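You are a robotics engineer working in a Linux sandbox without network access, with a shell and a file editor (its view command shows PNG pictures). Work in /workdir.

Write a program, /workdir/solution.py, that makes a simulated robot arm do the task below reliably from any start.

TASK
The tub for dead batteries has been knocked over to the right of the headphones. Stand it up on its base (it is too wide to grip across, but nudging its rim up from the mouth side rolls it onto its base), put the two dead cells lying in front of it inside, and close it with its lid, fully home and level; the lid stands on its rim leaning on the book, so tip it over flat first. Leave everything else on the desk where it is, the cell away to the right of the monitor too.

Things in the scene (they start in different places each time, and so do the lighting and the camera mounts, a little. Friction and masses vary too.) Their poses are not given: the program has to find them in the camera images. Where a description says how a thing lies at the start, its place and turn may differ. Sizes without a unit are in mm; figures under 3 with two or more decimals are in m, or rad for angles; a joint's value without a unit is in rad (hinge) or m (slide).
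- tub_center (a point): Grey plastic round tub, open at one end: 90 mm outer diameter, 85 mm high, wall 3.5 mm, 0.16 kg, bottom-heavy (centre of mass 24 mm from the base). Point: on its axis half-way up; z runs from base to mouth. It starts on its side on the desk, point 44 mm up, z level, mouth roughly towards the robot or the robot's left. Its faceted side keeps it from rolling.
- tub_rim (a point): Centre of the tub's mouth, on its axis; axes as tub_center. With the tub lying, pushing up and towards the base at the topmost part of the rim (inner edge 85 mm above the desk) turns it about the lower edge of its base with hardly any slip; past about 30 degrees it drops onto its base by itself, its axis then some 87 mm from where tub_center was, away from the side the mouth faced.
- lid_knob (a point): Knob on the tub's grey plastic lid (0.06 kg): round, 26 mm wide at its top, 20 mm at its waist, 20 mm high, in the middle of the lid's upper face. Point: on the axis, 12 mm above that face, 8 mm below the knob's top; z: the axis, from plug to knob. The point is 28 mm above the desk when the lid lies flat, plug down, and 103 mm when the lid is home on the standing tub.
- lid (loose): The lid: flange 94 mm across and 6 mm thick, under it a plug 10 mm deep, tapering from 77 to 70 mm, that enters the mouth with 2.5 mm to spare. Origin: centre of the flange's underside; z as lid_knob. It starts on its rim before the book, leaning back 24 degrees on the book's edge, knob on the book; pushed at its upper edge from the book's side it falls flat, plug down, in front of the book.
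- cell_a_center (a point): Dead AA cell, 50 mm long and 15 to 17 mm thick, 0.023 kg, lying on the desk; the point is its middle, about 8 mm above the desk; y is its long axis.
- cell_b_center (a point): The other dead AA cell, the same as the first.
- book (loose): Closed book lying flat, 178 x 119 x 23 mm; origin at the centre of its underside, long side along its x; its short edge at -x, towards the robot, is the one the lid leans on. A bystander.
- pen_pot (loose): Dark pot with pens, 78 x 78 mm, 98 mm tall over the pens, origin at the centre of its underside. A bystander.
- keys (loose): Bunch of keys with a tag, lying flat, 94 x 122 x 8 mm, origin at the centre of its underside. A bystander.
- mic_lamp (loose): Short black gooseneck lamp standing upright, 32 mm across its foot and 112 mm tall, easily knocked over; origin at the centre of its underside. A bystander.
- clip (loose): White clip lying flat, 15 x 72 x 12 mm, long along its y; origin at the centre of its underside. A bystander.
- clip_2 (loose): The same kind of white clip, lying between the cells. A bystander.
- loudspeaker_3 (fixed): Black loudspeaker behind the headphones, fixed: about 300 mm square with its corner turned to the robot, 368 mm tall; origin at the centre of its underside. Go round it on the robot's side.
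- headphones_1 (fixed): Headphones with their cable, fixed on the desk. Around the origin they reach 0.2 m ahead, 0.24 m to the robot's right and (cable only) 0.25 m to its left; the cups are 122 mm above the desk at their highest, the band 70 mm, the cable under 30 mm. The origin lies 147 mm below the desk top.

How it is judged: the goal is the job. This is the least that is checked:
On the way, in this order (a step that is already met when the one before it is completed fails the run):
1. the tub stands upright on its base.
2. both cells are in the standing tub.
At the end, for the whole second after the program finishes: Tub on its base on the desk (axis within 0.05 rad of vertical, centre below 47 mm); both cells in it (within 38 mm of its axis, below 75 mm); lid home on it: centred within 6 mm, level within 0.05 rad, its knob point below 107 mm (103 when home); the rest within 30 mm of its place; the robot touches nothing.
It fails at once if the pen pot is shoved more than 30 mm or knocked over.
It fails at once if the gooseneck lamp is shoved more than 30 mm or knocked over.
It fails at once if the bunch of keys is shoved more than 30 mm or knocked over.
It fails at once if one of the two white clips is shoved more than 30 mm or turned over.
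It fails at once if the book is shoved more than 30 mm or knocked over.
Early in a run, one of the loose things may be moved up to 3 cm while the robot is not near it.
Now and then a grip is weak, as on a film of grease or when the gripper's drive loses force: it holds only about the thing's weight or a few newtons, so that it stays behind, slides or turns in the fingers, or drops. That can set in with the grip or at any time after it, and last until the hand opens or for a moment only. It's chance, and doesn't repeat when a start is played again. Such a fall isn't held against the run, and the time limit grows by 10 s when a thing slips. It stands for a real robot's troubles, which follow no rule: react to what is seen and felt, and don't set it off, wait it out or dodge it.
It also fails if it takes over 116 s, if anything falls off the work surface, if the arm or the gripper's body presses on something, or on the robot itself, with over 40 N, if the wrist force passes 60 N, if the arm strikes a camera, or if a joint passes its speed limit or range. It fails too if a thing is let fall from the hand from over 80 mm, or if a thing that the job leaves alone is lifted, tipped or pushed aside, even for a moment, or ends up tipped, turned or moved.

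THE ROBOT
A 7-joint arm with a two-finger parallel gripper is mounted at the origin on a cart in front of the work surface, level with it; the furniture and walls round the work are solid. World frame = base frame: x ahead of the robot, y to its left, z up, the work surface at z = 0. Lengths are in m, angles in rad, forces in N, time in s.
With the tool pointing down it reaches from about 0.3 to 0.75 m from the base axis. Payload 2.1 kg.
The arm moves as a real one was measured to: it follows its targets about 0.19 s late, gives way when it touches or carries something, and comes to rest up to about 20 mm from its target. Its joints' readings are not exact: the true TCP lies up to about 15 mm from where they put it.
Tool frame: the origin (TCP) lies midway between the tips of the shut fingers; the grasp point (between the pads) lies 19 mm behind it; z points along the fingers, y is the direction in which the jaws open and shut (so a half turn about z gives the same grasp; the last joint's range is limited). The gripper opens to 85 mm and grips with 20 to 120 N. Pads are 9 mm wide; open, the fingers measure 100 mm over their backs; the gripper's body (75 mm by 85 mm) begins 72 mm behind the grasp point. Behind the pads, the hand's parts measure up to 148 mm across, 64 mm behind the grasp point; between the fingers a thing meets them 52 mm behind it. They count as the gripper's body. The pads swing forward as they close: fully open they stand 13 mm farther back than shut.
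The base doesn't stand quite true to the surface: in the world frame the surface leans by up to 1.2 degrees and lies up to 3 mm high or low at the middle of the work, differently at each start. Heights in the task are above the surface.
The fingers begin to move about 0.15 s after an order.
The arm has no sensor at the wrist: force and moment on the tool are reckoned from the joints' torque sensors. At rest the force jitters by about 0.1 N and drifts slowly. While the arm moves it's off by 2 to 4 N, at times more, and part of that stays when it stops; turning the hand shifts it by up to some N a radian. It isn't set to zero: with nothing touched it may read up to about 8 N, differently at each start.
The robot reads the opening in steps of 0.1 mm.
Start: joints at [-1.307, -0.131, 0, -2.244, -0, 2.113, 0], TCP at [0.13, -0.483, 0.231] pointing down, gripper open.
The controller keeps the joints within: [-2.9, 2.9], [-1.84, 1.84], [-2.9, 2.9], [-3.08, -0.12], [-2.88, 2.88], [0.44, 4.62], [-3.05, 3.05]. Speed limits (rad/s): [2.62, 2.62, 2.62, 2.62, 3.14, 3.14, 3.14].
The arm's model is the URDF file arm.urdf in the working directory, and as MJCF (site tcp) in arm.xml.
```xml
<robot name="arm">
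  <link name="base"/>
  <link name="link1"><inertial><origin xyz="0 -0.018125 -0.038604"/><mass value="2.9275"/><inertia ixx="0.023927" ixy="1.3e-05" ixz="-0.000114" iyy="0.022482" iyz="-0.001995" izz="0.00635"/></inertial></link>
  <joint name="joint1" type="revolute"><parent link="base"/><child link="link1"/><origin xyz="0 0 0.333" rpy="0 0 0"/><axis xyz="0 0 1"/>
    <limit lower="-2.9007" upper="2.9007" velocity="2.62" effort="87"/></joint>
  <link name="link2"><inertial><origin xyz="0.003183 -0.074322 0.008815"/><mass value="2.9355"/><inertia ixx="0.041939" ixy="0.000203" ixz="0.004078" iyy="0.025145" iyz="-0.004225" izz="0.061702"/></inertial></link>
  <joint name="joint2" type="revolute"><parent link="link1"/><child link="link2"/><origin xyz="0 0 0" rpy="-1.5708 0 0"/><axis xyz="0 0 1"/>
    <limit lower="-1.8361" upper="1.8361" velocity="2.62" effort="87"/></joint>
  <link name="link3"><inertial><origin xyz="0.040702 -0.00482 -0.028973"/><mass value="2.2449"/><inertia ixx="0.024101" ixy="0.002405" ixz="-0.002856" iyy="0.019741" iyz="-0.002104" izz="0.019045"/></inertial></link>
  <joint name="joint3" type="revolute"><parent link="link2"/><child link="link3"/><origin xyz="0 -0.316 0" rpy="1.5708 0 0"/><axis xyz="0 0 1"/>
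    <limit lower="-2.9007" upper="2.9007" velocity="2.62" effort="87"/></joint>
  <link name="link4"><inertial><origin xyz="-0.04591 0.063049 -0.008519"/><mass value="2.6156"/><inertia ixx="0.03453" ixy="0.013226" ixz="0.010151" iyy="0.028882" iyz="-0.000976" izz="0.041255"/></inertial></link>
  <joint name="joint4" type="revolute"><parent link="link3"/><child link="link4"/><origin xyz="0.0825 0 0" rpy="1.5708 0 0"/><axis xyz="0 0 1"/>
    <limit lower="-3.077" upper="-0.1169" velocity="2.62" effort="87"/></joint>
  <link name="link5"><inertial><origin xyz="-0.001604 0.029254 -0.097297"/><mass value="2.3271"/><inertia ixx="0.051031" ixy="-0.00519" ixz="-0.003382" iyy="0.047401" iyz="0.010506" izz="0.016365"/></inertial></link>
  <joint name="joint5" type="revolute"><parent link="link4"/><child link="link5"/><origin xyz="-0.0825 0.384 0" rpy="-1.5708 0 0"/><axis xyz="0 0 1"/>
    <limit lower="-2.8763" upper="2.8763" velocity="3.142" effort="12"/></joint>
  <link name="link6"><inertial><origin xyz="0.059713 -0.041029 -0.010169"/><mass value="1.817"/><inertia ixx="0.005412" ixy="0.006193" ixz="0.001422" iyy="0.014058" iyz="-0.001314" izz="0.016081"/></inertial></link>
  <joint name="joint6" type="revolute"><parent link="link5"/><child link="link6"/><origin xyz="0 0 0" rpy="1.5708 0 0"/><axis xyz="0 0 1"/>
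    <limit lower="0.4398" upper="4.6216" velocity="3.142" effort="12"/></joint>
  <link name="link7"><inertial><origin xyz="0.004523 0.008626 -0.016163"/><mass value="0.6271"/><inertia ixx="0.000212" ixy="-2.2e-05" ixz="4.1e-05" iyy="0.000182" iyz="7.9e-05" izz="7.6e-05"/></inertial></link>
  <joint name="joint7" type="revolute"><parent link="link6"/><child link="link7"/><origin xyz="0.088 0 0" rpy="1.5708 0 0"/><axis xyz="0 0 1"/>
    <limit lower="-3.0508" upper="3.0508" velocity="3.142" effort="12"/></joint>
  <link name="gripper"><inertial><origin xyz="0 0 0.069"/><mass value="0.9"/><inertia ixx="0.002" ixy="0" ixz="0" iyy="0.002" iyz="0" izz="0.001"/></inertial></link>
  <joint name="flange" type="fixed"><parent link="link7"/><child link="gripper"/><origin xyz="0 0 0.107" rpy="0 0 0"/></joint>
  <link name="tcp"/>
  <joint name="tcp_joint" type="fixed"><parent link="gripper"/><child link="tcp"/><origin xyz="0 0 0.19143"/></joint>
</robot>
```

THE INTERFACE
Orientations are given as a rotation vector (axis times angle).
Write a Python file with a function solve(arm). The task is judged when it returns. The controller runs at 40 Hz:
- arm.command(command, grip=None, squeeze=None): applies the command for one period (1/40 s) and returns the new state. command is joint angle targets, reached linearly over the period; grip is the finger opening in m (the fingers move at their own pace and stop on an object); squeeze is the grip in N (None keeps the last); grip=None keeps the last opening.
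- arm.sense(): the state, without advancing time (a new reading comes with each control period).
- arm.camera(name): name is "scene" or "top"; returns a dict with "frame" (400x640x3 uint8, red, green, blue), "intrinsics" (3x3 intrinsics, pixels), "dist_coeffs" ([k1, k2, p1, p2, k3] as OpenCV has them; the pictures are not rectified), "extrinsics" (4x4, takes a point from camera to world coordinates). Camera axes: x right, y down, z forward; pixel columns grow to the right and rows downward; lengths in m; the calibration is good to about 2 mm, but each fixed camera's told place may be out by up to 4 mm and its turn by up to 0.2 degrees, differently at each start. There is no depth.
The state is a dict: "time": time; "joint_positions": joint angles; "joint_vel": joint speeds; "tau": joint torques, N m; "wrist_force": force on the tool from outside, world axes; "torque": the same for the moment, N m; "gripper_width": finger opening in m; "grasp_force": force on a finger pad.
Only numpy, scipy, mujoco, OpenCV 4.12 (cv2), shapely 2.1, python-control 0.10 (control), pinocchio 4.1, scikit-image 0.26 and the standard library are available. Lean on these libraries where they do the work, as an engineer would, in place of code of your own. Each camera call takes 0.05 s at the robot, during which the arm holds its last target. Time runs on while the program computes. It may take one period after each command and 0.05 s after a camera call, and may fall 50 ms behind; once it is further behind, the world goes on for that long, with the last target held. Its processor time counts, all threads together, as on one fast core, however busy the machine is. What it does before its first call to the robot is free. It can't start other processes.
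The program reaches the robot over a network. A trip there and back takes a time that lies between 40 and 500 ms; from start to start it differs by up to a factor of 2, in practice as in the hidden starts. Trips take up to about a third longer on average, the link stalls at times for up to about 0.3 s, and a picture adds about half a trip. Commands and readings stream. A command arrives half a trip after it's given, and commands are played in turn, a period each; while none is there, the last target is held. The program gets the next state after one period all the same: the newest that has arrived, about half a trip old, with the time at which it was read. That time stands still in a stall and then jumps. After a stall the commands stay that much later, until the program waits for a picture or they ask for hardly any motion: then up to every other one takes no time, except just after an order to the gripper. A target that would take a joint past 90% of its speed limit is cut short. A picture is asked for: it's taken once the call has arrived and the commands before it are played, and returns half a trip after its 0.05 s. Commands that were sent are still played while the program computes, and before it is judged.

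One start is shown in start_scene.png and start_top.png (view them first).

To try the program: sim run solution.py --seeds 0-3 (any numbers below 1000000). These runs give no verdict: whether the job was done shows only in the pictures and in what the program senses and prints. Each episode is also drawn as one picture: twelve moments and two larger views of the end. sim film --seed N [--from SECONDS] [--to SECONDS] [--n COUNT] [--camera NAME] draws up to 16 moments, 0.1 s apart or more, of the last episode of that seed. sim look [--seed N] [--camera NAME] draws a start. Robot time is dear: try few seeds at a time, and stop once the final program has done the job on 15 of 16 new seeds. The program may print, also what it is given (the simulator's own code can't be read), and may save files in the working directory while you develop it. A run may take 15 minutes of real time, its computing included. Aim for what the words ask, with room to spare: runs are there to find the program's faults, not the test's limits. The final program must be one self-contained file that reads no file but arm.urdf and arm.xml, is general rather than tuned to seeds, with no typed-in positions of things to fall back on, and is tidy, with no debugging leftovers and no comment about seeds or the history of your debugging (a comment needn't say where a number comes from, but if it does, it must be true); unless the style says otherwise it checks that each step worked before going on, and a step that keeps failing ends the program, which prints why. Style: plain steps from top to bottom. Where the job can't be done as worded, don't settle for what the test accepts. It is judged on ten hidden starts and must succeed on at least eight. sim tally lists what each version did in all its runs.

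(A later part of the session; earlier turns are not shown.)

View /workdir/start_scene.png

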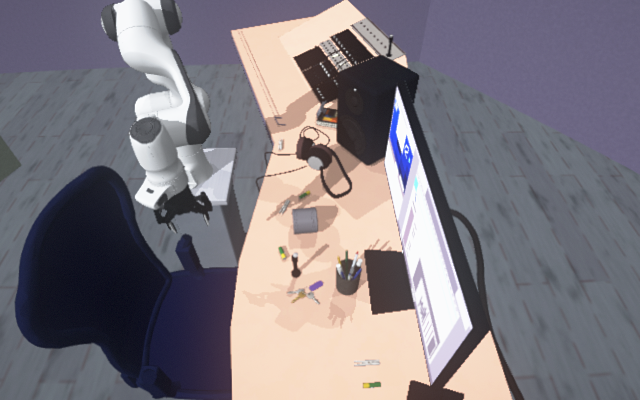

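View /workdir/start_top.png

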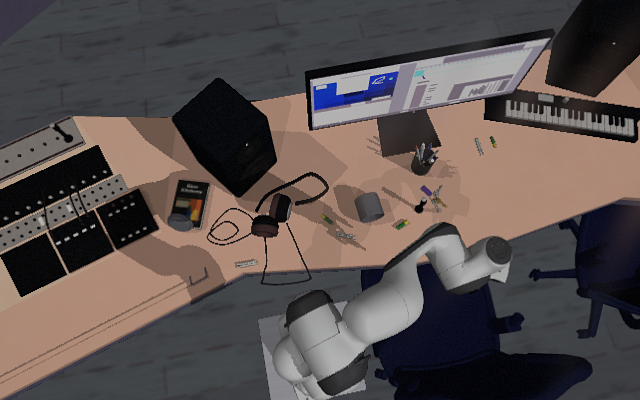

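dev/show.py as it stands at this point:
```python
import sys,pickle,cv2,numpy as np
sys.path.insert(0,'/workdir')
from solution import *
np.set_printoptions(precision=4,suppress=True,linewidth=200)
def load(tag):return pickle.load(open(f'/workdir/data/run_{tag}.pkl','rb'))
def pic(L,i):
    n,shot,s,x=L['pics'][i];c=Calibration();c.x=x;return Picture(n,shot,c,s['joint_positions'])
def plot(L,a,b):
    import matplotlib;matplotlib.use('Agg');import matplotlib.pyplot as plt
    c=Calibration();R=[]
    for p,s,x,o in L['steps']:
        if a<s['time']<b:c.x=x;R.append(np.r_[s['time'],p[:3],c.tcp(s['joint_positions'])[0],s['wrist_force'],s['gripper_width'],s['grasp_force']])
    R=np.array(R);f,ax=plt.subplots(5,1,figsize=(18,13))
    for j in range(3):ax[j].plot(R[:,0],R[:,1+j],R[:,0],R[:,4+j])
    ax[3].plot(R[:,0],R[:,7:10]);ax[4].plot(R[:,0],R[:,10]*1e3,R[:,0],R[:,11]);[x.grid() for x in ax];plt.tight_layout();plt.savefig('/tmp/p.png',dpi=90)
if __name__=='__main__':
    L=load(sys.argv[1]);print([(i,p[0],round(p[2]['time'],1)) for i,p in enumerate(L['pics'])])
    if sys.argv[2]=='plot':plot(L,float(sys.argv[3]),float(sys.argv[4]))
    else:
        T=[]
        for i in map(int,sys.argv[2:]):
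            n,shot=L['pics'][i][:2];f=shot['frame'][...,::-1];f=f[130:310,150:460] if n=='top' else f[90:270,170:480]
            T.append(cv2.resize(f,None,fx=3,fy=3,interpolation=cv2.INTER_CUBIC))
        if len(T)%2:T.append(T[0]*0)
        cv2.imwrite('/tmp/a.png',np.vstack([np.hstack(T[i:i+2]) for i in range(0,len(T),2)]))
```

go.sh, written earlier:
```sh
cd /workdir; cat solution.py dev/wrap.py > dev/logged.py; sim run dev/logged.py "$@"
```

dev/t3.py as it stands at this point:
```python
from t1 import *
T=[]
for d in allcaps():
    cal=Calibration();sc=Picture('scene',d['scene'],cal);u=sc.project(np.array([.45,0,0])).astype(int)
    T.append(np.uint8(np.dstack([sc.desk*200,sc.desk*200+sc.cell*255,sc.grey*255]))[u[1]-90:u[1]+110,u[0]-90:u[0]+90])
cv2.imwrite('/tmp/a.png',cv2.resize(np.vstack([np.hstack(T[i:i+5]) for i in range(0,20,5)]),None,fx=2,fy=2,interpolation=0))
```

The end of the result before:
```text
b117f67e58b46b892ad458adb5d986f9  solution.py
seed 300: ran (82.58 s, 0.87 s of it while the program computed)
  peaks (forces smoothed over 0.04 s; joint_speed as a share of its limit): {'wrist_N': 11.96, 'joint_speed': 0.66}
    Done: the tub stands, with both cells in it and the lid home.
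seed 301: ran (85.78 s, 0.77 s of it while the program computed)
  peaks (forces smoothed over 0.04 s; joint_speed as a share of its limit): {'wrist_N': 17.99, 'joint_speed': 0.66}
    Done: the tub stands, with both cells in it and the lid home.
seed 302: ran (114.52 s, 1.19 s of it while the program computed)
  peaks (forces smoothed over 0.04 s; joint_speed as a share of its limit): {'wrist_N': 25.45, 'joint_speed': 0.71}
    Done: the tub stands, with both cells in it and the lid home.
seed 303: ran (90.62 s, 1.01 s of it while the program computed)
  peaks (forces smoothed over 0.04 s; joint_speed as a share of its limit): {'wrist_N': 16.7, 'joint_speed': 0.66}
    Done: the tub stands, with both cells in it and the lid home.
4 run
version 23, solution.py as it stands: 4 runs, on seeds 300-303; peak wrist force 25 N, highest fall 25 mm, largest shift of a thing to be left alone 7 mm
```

```bash
cd /workdir; cp $(ls -t pics/film*_302.png | head -1) /tmp/f.png; for s in 300 301 302 303; do for c in scene top; do sim film --seed $s --from 12 --to 200 --n 4 --camera $c; done; done | sed 's/picture: //' > /tmp/l.txt; cat > dev/d4.py <<'EOF'
import cv2,numpy as np
F=open('/tmp/l.txt').read().split();T=[]
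for k in range(0,len(F),2):
    R=[]
    for j,w in((0,np.s_[60:380,200:480]),(1,np.s_[100:420,110:470])):
        im=cv2.imread(F[k+j]).astype(int);a=im[:450,:600];b=im[450:,600:]
        R.append(cv2.resize(np.uint8(np.clip(128+(b-a),0,255))[w],(450,450),interpolation=cv2.INTER_NEAREST))
    T.append(np.vstack(R))
cv2.imwrite('/tmp/a.png',np.hstack(T))
EOF
python dev/d4.py
```

View /tmp/f.png

View /tmp/a.png

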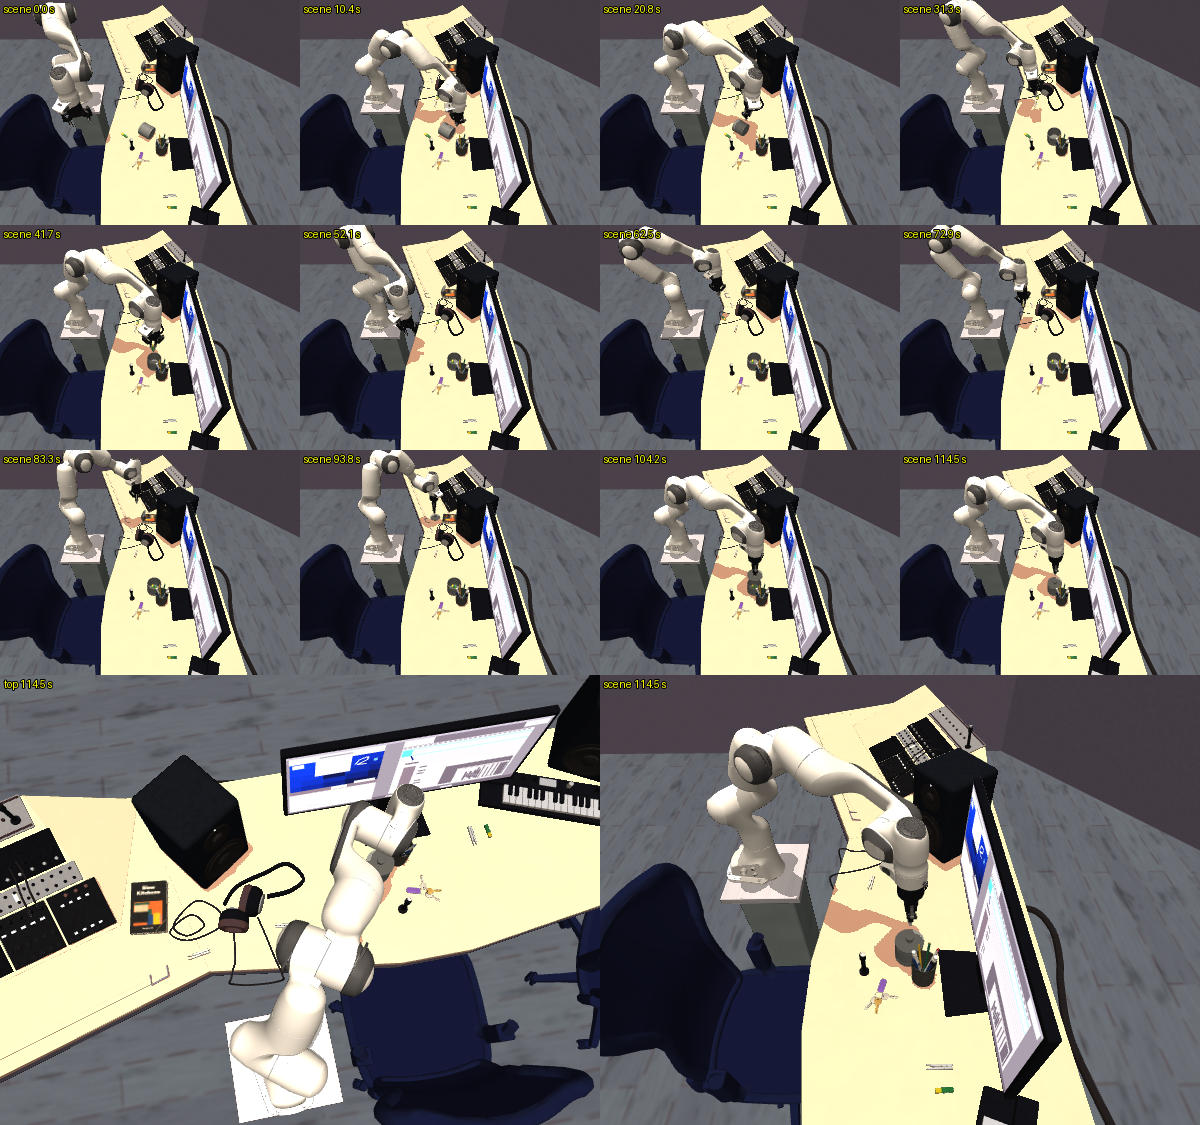

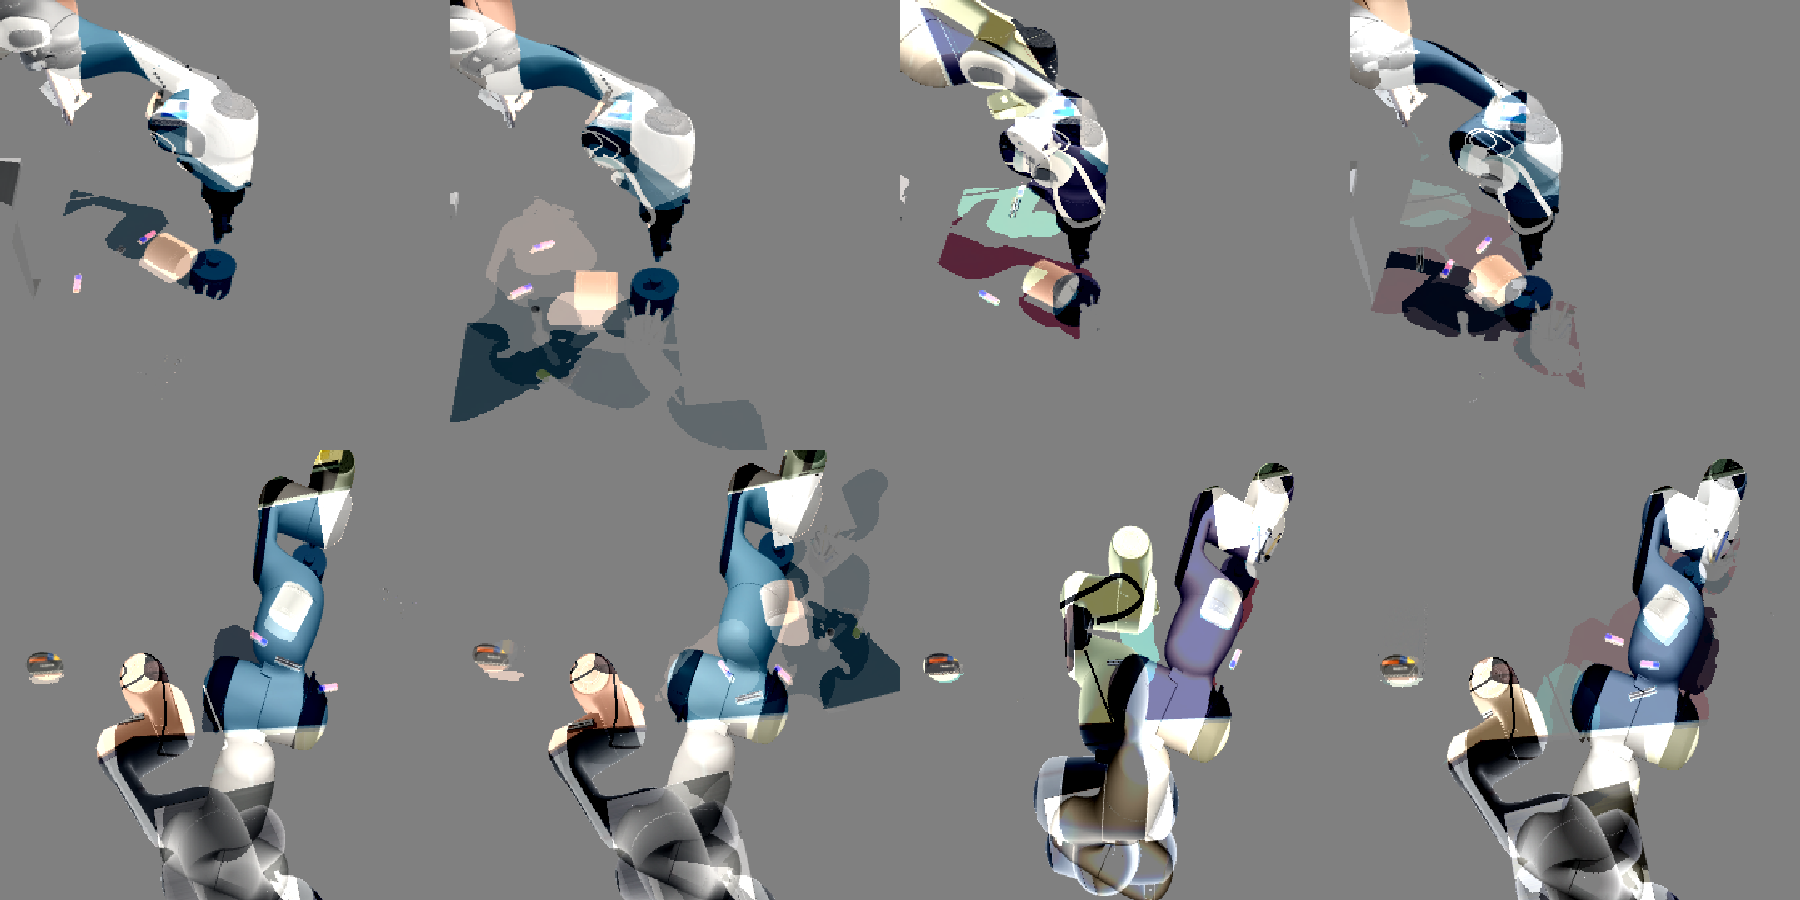

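```bash
cd /workdir/dev; sh go.sh --seeds 302 > /tmp/o.txt; grep -v "find_tub (True\|roomiest" /tmp/o.txt | cut -c1-150 ; tag=$(grep -o "tag [-0-9.]*" /tmp/o.txt | cut -c5-); sim tally | tail -1; cat > t24.py <<'EOF'
from show import *
L=load(sys.argv[1]);P=L['pics'];I=[i for i in range(len(P)) if P[i][0]=='top'];print([(i,round(P[i][2]['time'])) for i in I]);I=I[3:12]
T=[]
for a,b in zip(I,I[1:]):
    A,B=(P[i][1]['frame'][215:315,220:340,::-1].astype(int) for i in(a,b))
    T.append(np.vstack([cv2.resize(np.uint8(x),None,fx=3.6,fy=3.6,interpolation=cv2.INTER_CUBIC) for x in(B,np.clip(128+B-A,0,255))]))
cv2.imwrite('/tmp/a.png',np.vstack([np.hstack(T[:4]),np.hstack(T[4:8])]))
EOF
python t24.py $tag
```

View /tmp/a.png

```text
seed 302: ran (103.67 s, 1.34 s of it while the program computed)
  peaks (forces smoothed over 0.04 s; joint_speed as a share of its limit): {'wrist_N': 25.05, 'joint_speed': 0.71}
  printed:
       3.5   obs [6.2 3.1] -> [0.3 0.1] 
       3.5 find_tub (False, array([ 0.508 , -0.3823,  0.044 ,  2.523 ]))
       3.5 plan_showing [ 0.505  -0.38    0.17   -1.5708  0.      0.    ]
       6.1 find_fingertips [ 2.25 -2.25]
       6.1   obs [-2.2  2.2] -> [-0.1  0. ] 
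       6.1 plan_touch [ 0.58 -0.32  0.   -2.2   0.    0.  ]
       9.8   feel [ 579.7 -313.3    2.8] [-0.3  6.7 19.8]
       9.8   obs [2.8] -> [0.1] 
      13.7   obs [0.4 0.2] -> [0.2 0.1] 
      13.7 find_tub (False, array([ 0.5065, -0.3842,  0.044 ,  2.5217]))
      13.7 find_cells [array([ 0.3748, -0.3942,  0.008 ,  2.4655]), array([ 0.437 , -0.032 ,  0.008 ,  1.2645])]
      13.7 plan_tub_shift 0.055
      16.5   settle 0.7s [ 2.  -0.4 -0.7]
      19.5 slide_tub None
      22.9   obs [-0.   0.5] -> [-0.   0.3] 
      22.9 find_tub (False, array([ 0.4658, -0.3556,  0.044 ,  2.51  ]))
      22.9 find_cells [array([ 0.3749, -0.3943,  0.008 ,  2.4655]), array([ 0.4371, -0.032 ,  0.008 ,  1.2646])]
      22.9 plan_tub_shift 0.0
      26.5   settle 0.7s [-3.4 -1.7 -3.6]
      29.5 roll_tub_upright None
      32.6   obs [ 1.1 -1.1] -> [ 0.8 -0.6] 
      32.6 find_cells [array([ 0.3748, -0.3941,  0.008 ,  2.4655]), array([ 0.4371, -0.0319,  0.008 ,  1.2644])]
      32.6 plan_cell_grasp (array([ 0.3748, -0.3941,  0.003 , -0.6761, -0.    ,  0.    ]), 0.042)
      36.2   settle 0.3s [-2.6  0.7 -2.6]
      37.7   feel [ 373.1 -394.3   -3.8] [-1.7 -0.2 15.5]
      37.7   obs [-2.8] -> [-0.4] 
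      39.3   grip 0.0 0.0132 49.8 z 1.5
      40.2 lift True
      42.7   settle 1.0s [ 3.   2.5 -4.6]
      44.7   grip 0.0232 0.02316 0.0 z 42.0
      44.7 put_cell_in_tub True
      48.2   obs [ 0.6 -0.3] -> [ 0.5 -0.2] 
      48.2 find_cells [array([ 0.4368, -0.031 ,  0.008 ,  1.2663])]
      50.9 find_cells [array([ 0.4368, -0.031 ,  0.008 ,  1.2663])]
      50.9 plan_cell_grasp (array([ 0.4342, -0.0396,  0.003 , -1.6253,  0.2862, -0.0899]), 0.042)
      54.3   settle 0.3s [-2.3 -0.6 -2.8]
      55.6   feel [433.4 -40.4   0.6] [-0.7 -0.9 16.1]
      55.6   obs [-0.3] -> [-0.1] 
      57.0   grip 0.0 0.01248 48.7 z 3.3
      58.0 lift True
      60.3   settle 0.5s [ 0.2  0.6 -2.6]
      62.3   grip 0.02128 0.021240000000000002 0.0 z 42.0
      62.3 put_cell_in_tub True
      65.8   obs [ 0.4 -0.2] -> [ 0.3 -0.2] 
      65.8 find_cells []
      65.8 find_lid (False, array([ 0.4867,  0.3658,  0.0454, -0.1115]))
      65.8 plan_showing [ 0.43    0.37    0.17   -1.5708  0.      0.    ]
      68.0 find_fingertips [-0.5  0.5]
      68.0   obs [ 0.5 -0.5] -> [ 0.  -0.1] 
      68.0 find_lid (False, array([ 0.4868,  0.3676,  0.0454, -0.1107]))
      71.0   settle 0.3s [-0.1 -0.4 -2.5]
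      73.2 tip_lid_over None
      75.8   obs [ 0.4 -0.2] -> [ 0.3 -0.1] 
      75.8   obs [-2.9  2.6] -> [-0.6  0.1] 
      75.8 find_lid (True, array([0.412 , 0.3751, 0.01  , 0.    ]))
      79.6   settle 0.9s [-1.8 -0.2 -0.4]
      81.1   feel [412.  375.4  16.1] [ 0.   0.4 20.6]
      82.5   grip 0.0 0.0216 68.6 z 19.9
      83.4 lift True
      83.4 pick_up_lid True
      86.6 held lid 55 [ 1.8794 -0.3814 -7.    ]
      89.6   settle 2.2s [ 1.5 -1.3  0.4]
      91.1   feel [ 552.6 -425.7   92.2] [-1.1  1.1 24.2]
      92.3   grip 0.046 0.04596 0.0 z 94.8
      92.3 put_lid_on_tub True
      94.1   grip 0.0 0.0 0.0 z 139.2
      95.9   feel None [-2.   1.6 30. ]
      97.2   grip 0.0 0.0 0.0 z 130.5
      98.5   feel [ 553.9 -425.8  111.1] [-1.6  1.4 16.6]
      98.5 lid_is_home True
    Done: the tub stands, with both cells in it and the lid home.
      99.5 END
    tag -0.0418 cal [ 0.0073 -0.0032  0.0074  0.0002  0.0022 -0.0003  0.      0.0005  0.0138  0.0007]
seed 302 drawn, picture: /workdir/pics/film_123_302.png
1 run
The program as it stands hasn't run.
[(0, 3), (2, 4), (4, 13), (6, 14), (7, 23), (9, 32), (11, 48), (13, 50), (15, 65), (18, 76), (21, 102)]
Traceback (most recent call last):
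  File "/workdir/dev/t24.py", line 7, in <module>
    cv2.imwrite('/tmp/a.png',np.vstack([np.hstack(T[:4]),np.hstack(T[4:8])]))
                             ~~~~~~~~~^^^^^^^^^^^^^^^^^^^^^^^^^^^^^^^^^^^^^^
ValueError: all the input array dimensions except for the concatenation axis must match exactly, but along dimension 1, the array at index 0 has size 1728 and the array at index 1 has size 1296
```

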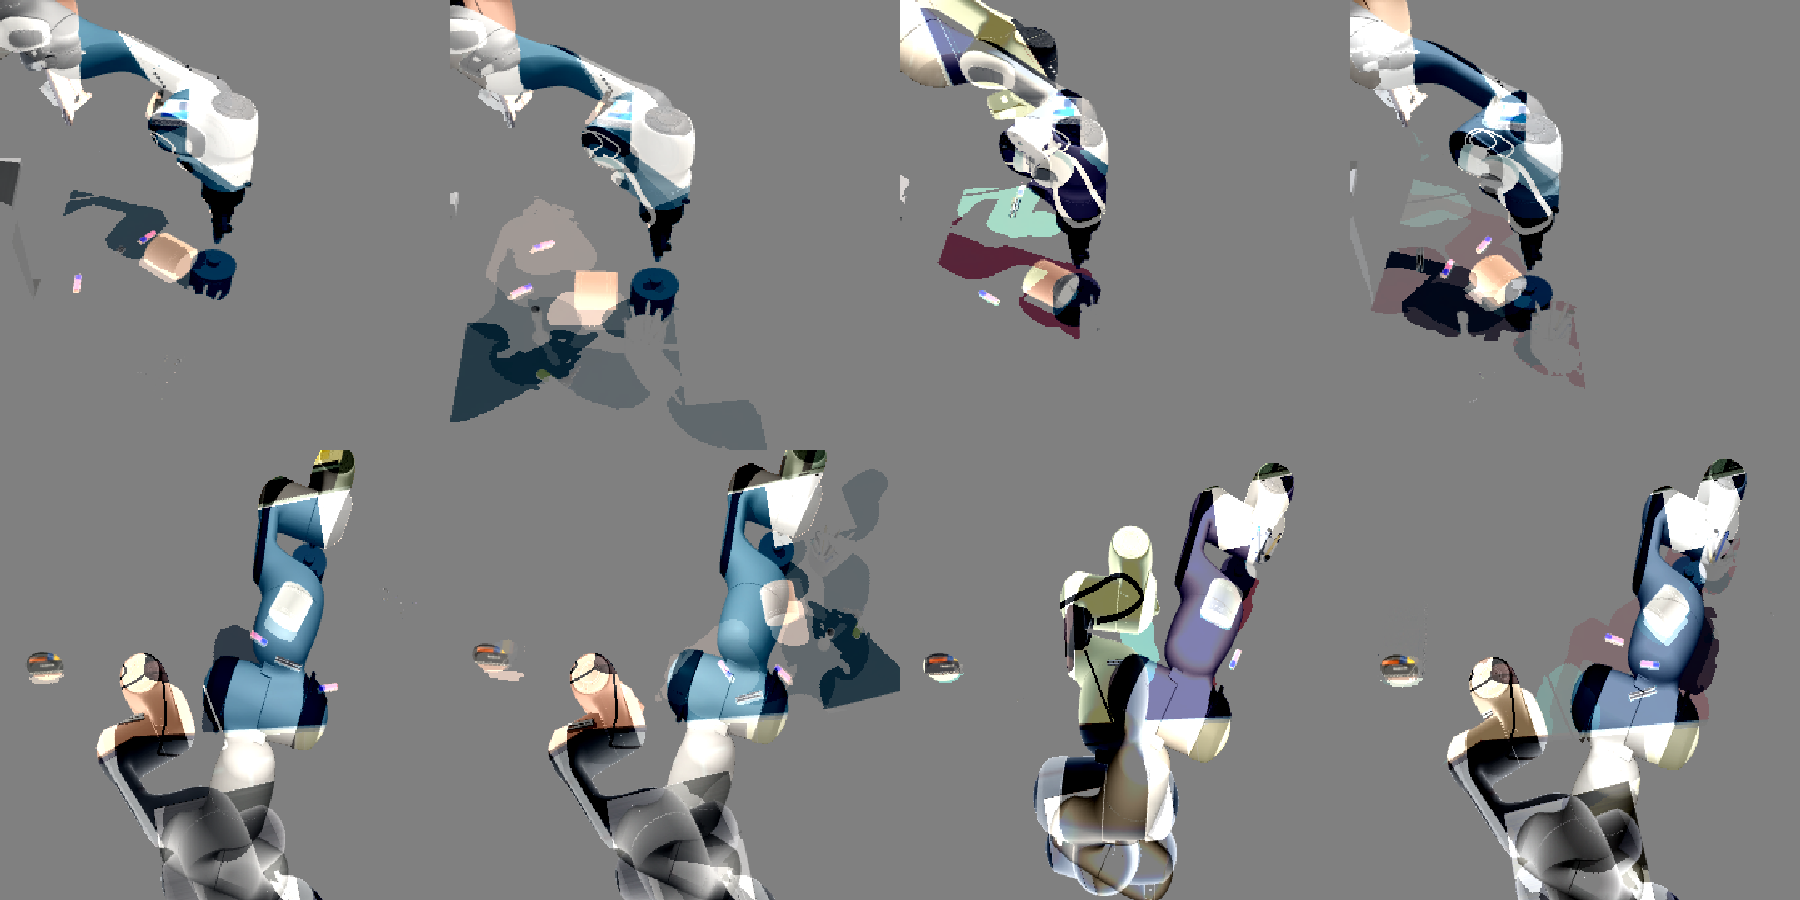

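```bash
cd /workdir/dev; sim tally | tail -3; python show.py -0.0418 plot 88 99.5 >/dev/null; cd ..; python - <<'EOF'
import cv2,numpy as np
F=open('/tmp/l.txt').read().split();T=[]
for f,w in((F[5],np.s_[230:330,230:400]),(F[4],np.s_[130:270,200:370])):
    im=cv2.imread(f);R=[im[y:y+450,x:x+600][w] for y in(0,450) for x in(0,600)]
    T.append(np.hstack([cv2.resize(r,None,fx=2.6,fy=2.6,interpolation=cv2.INTER_CUBIC) for r in R]))
cv2.imwrite('/tmp/a.png',np.vstack(T))
EOF
```

View /tmp/p.png

View /tmp/a.png

```text
version 23, solution.py: 4 runs, on seeds 300-303; peak wrist force 25 N, highest fall 25 mm, largest shift of a thing to be left alone 7 mm
version 24, dev/logged.py: 1 runs, on seeds 302; peak wrist force 25 N, highest fall 24 mm, largest shift of a thing to be left alone 6 mm
The program as it stands hasn't run.
```

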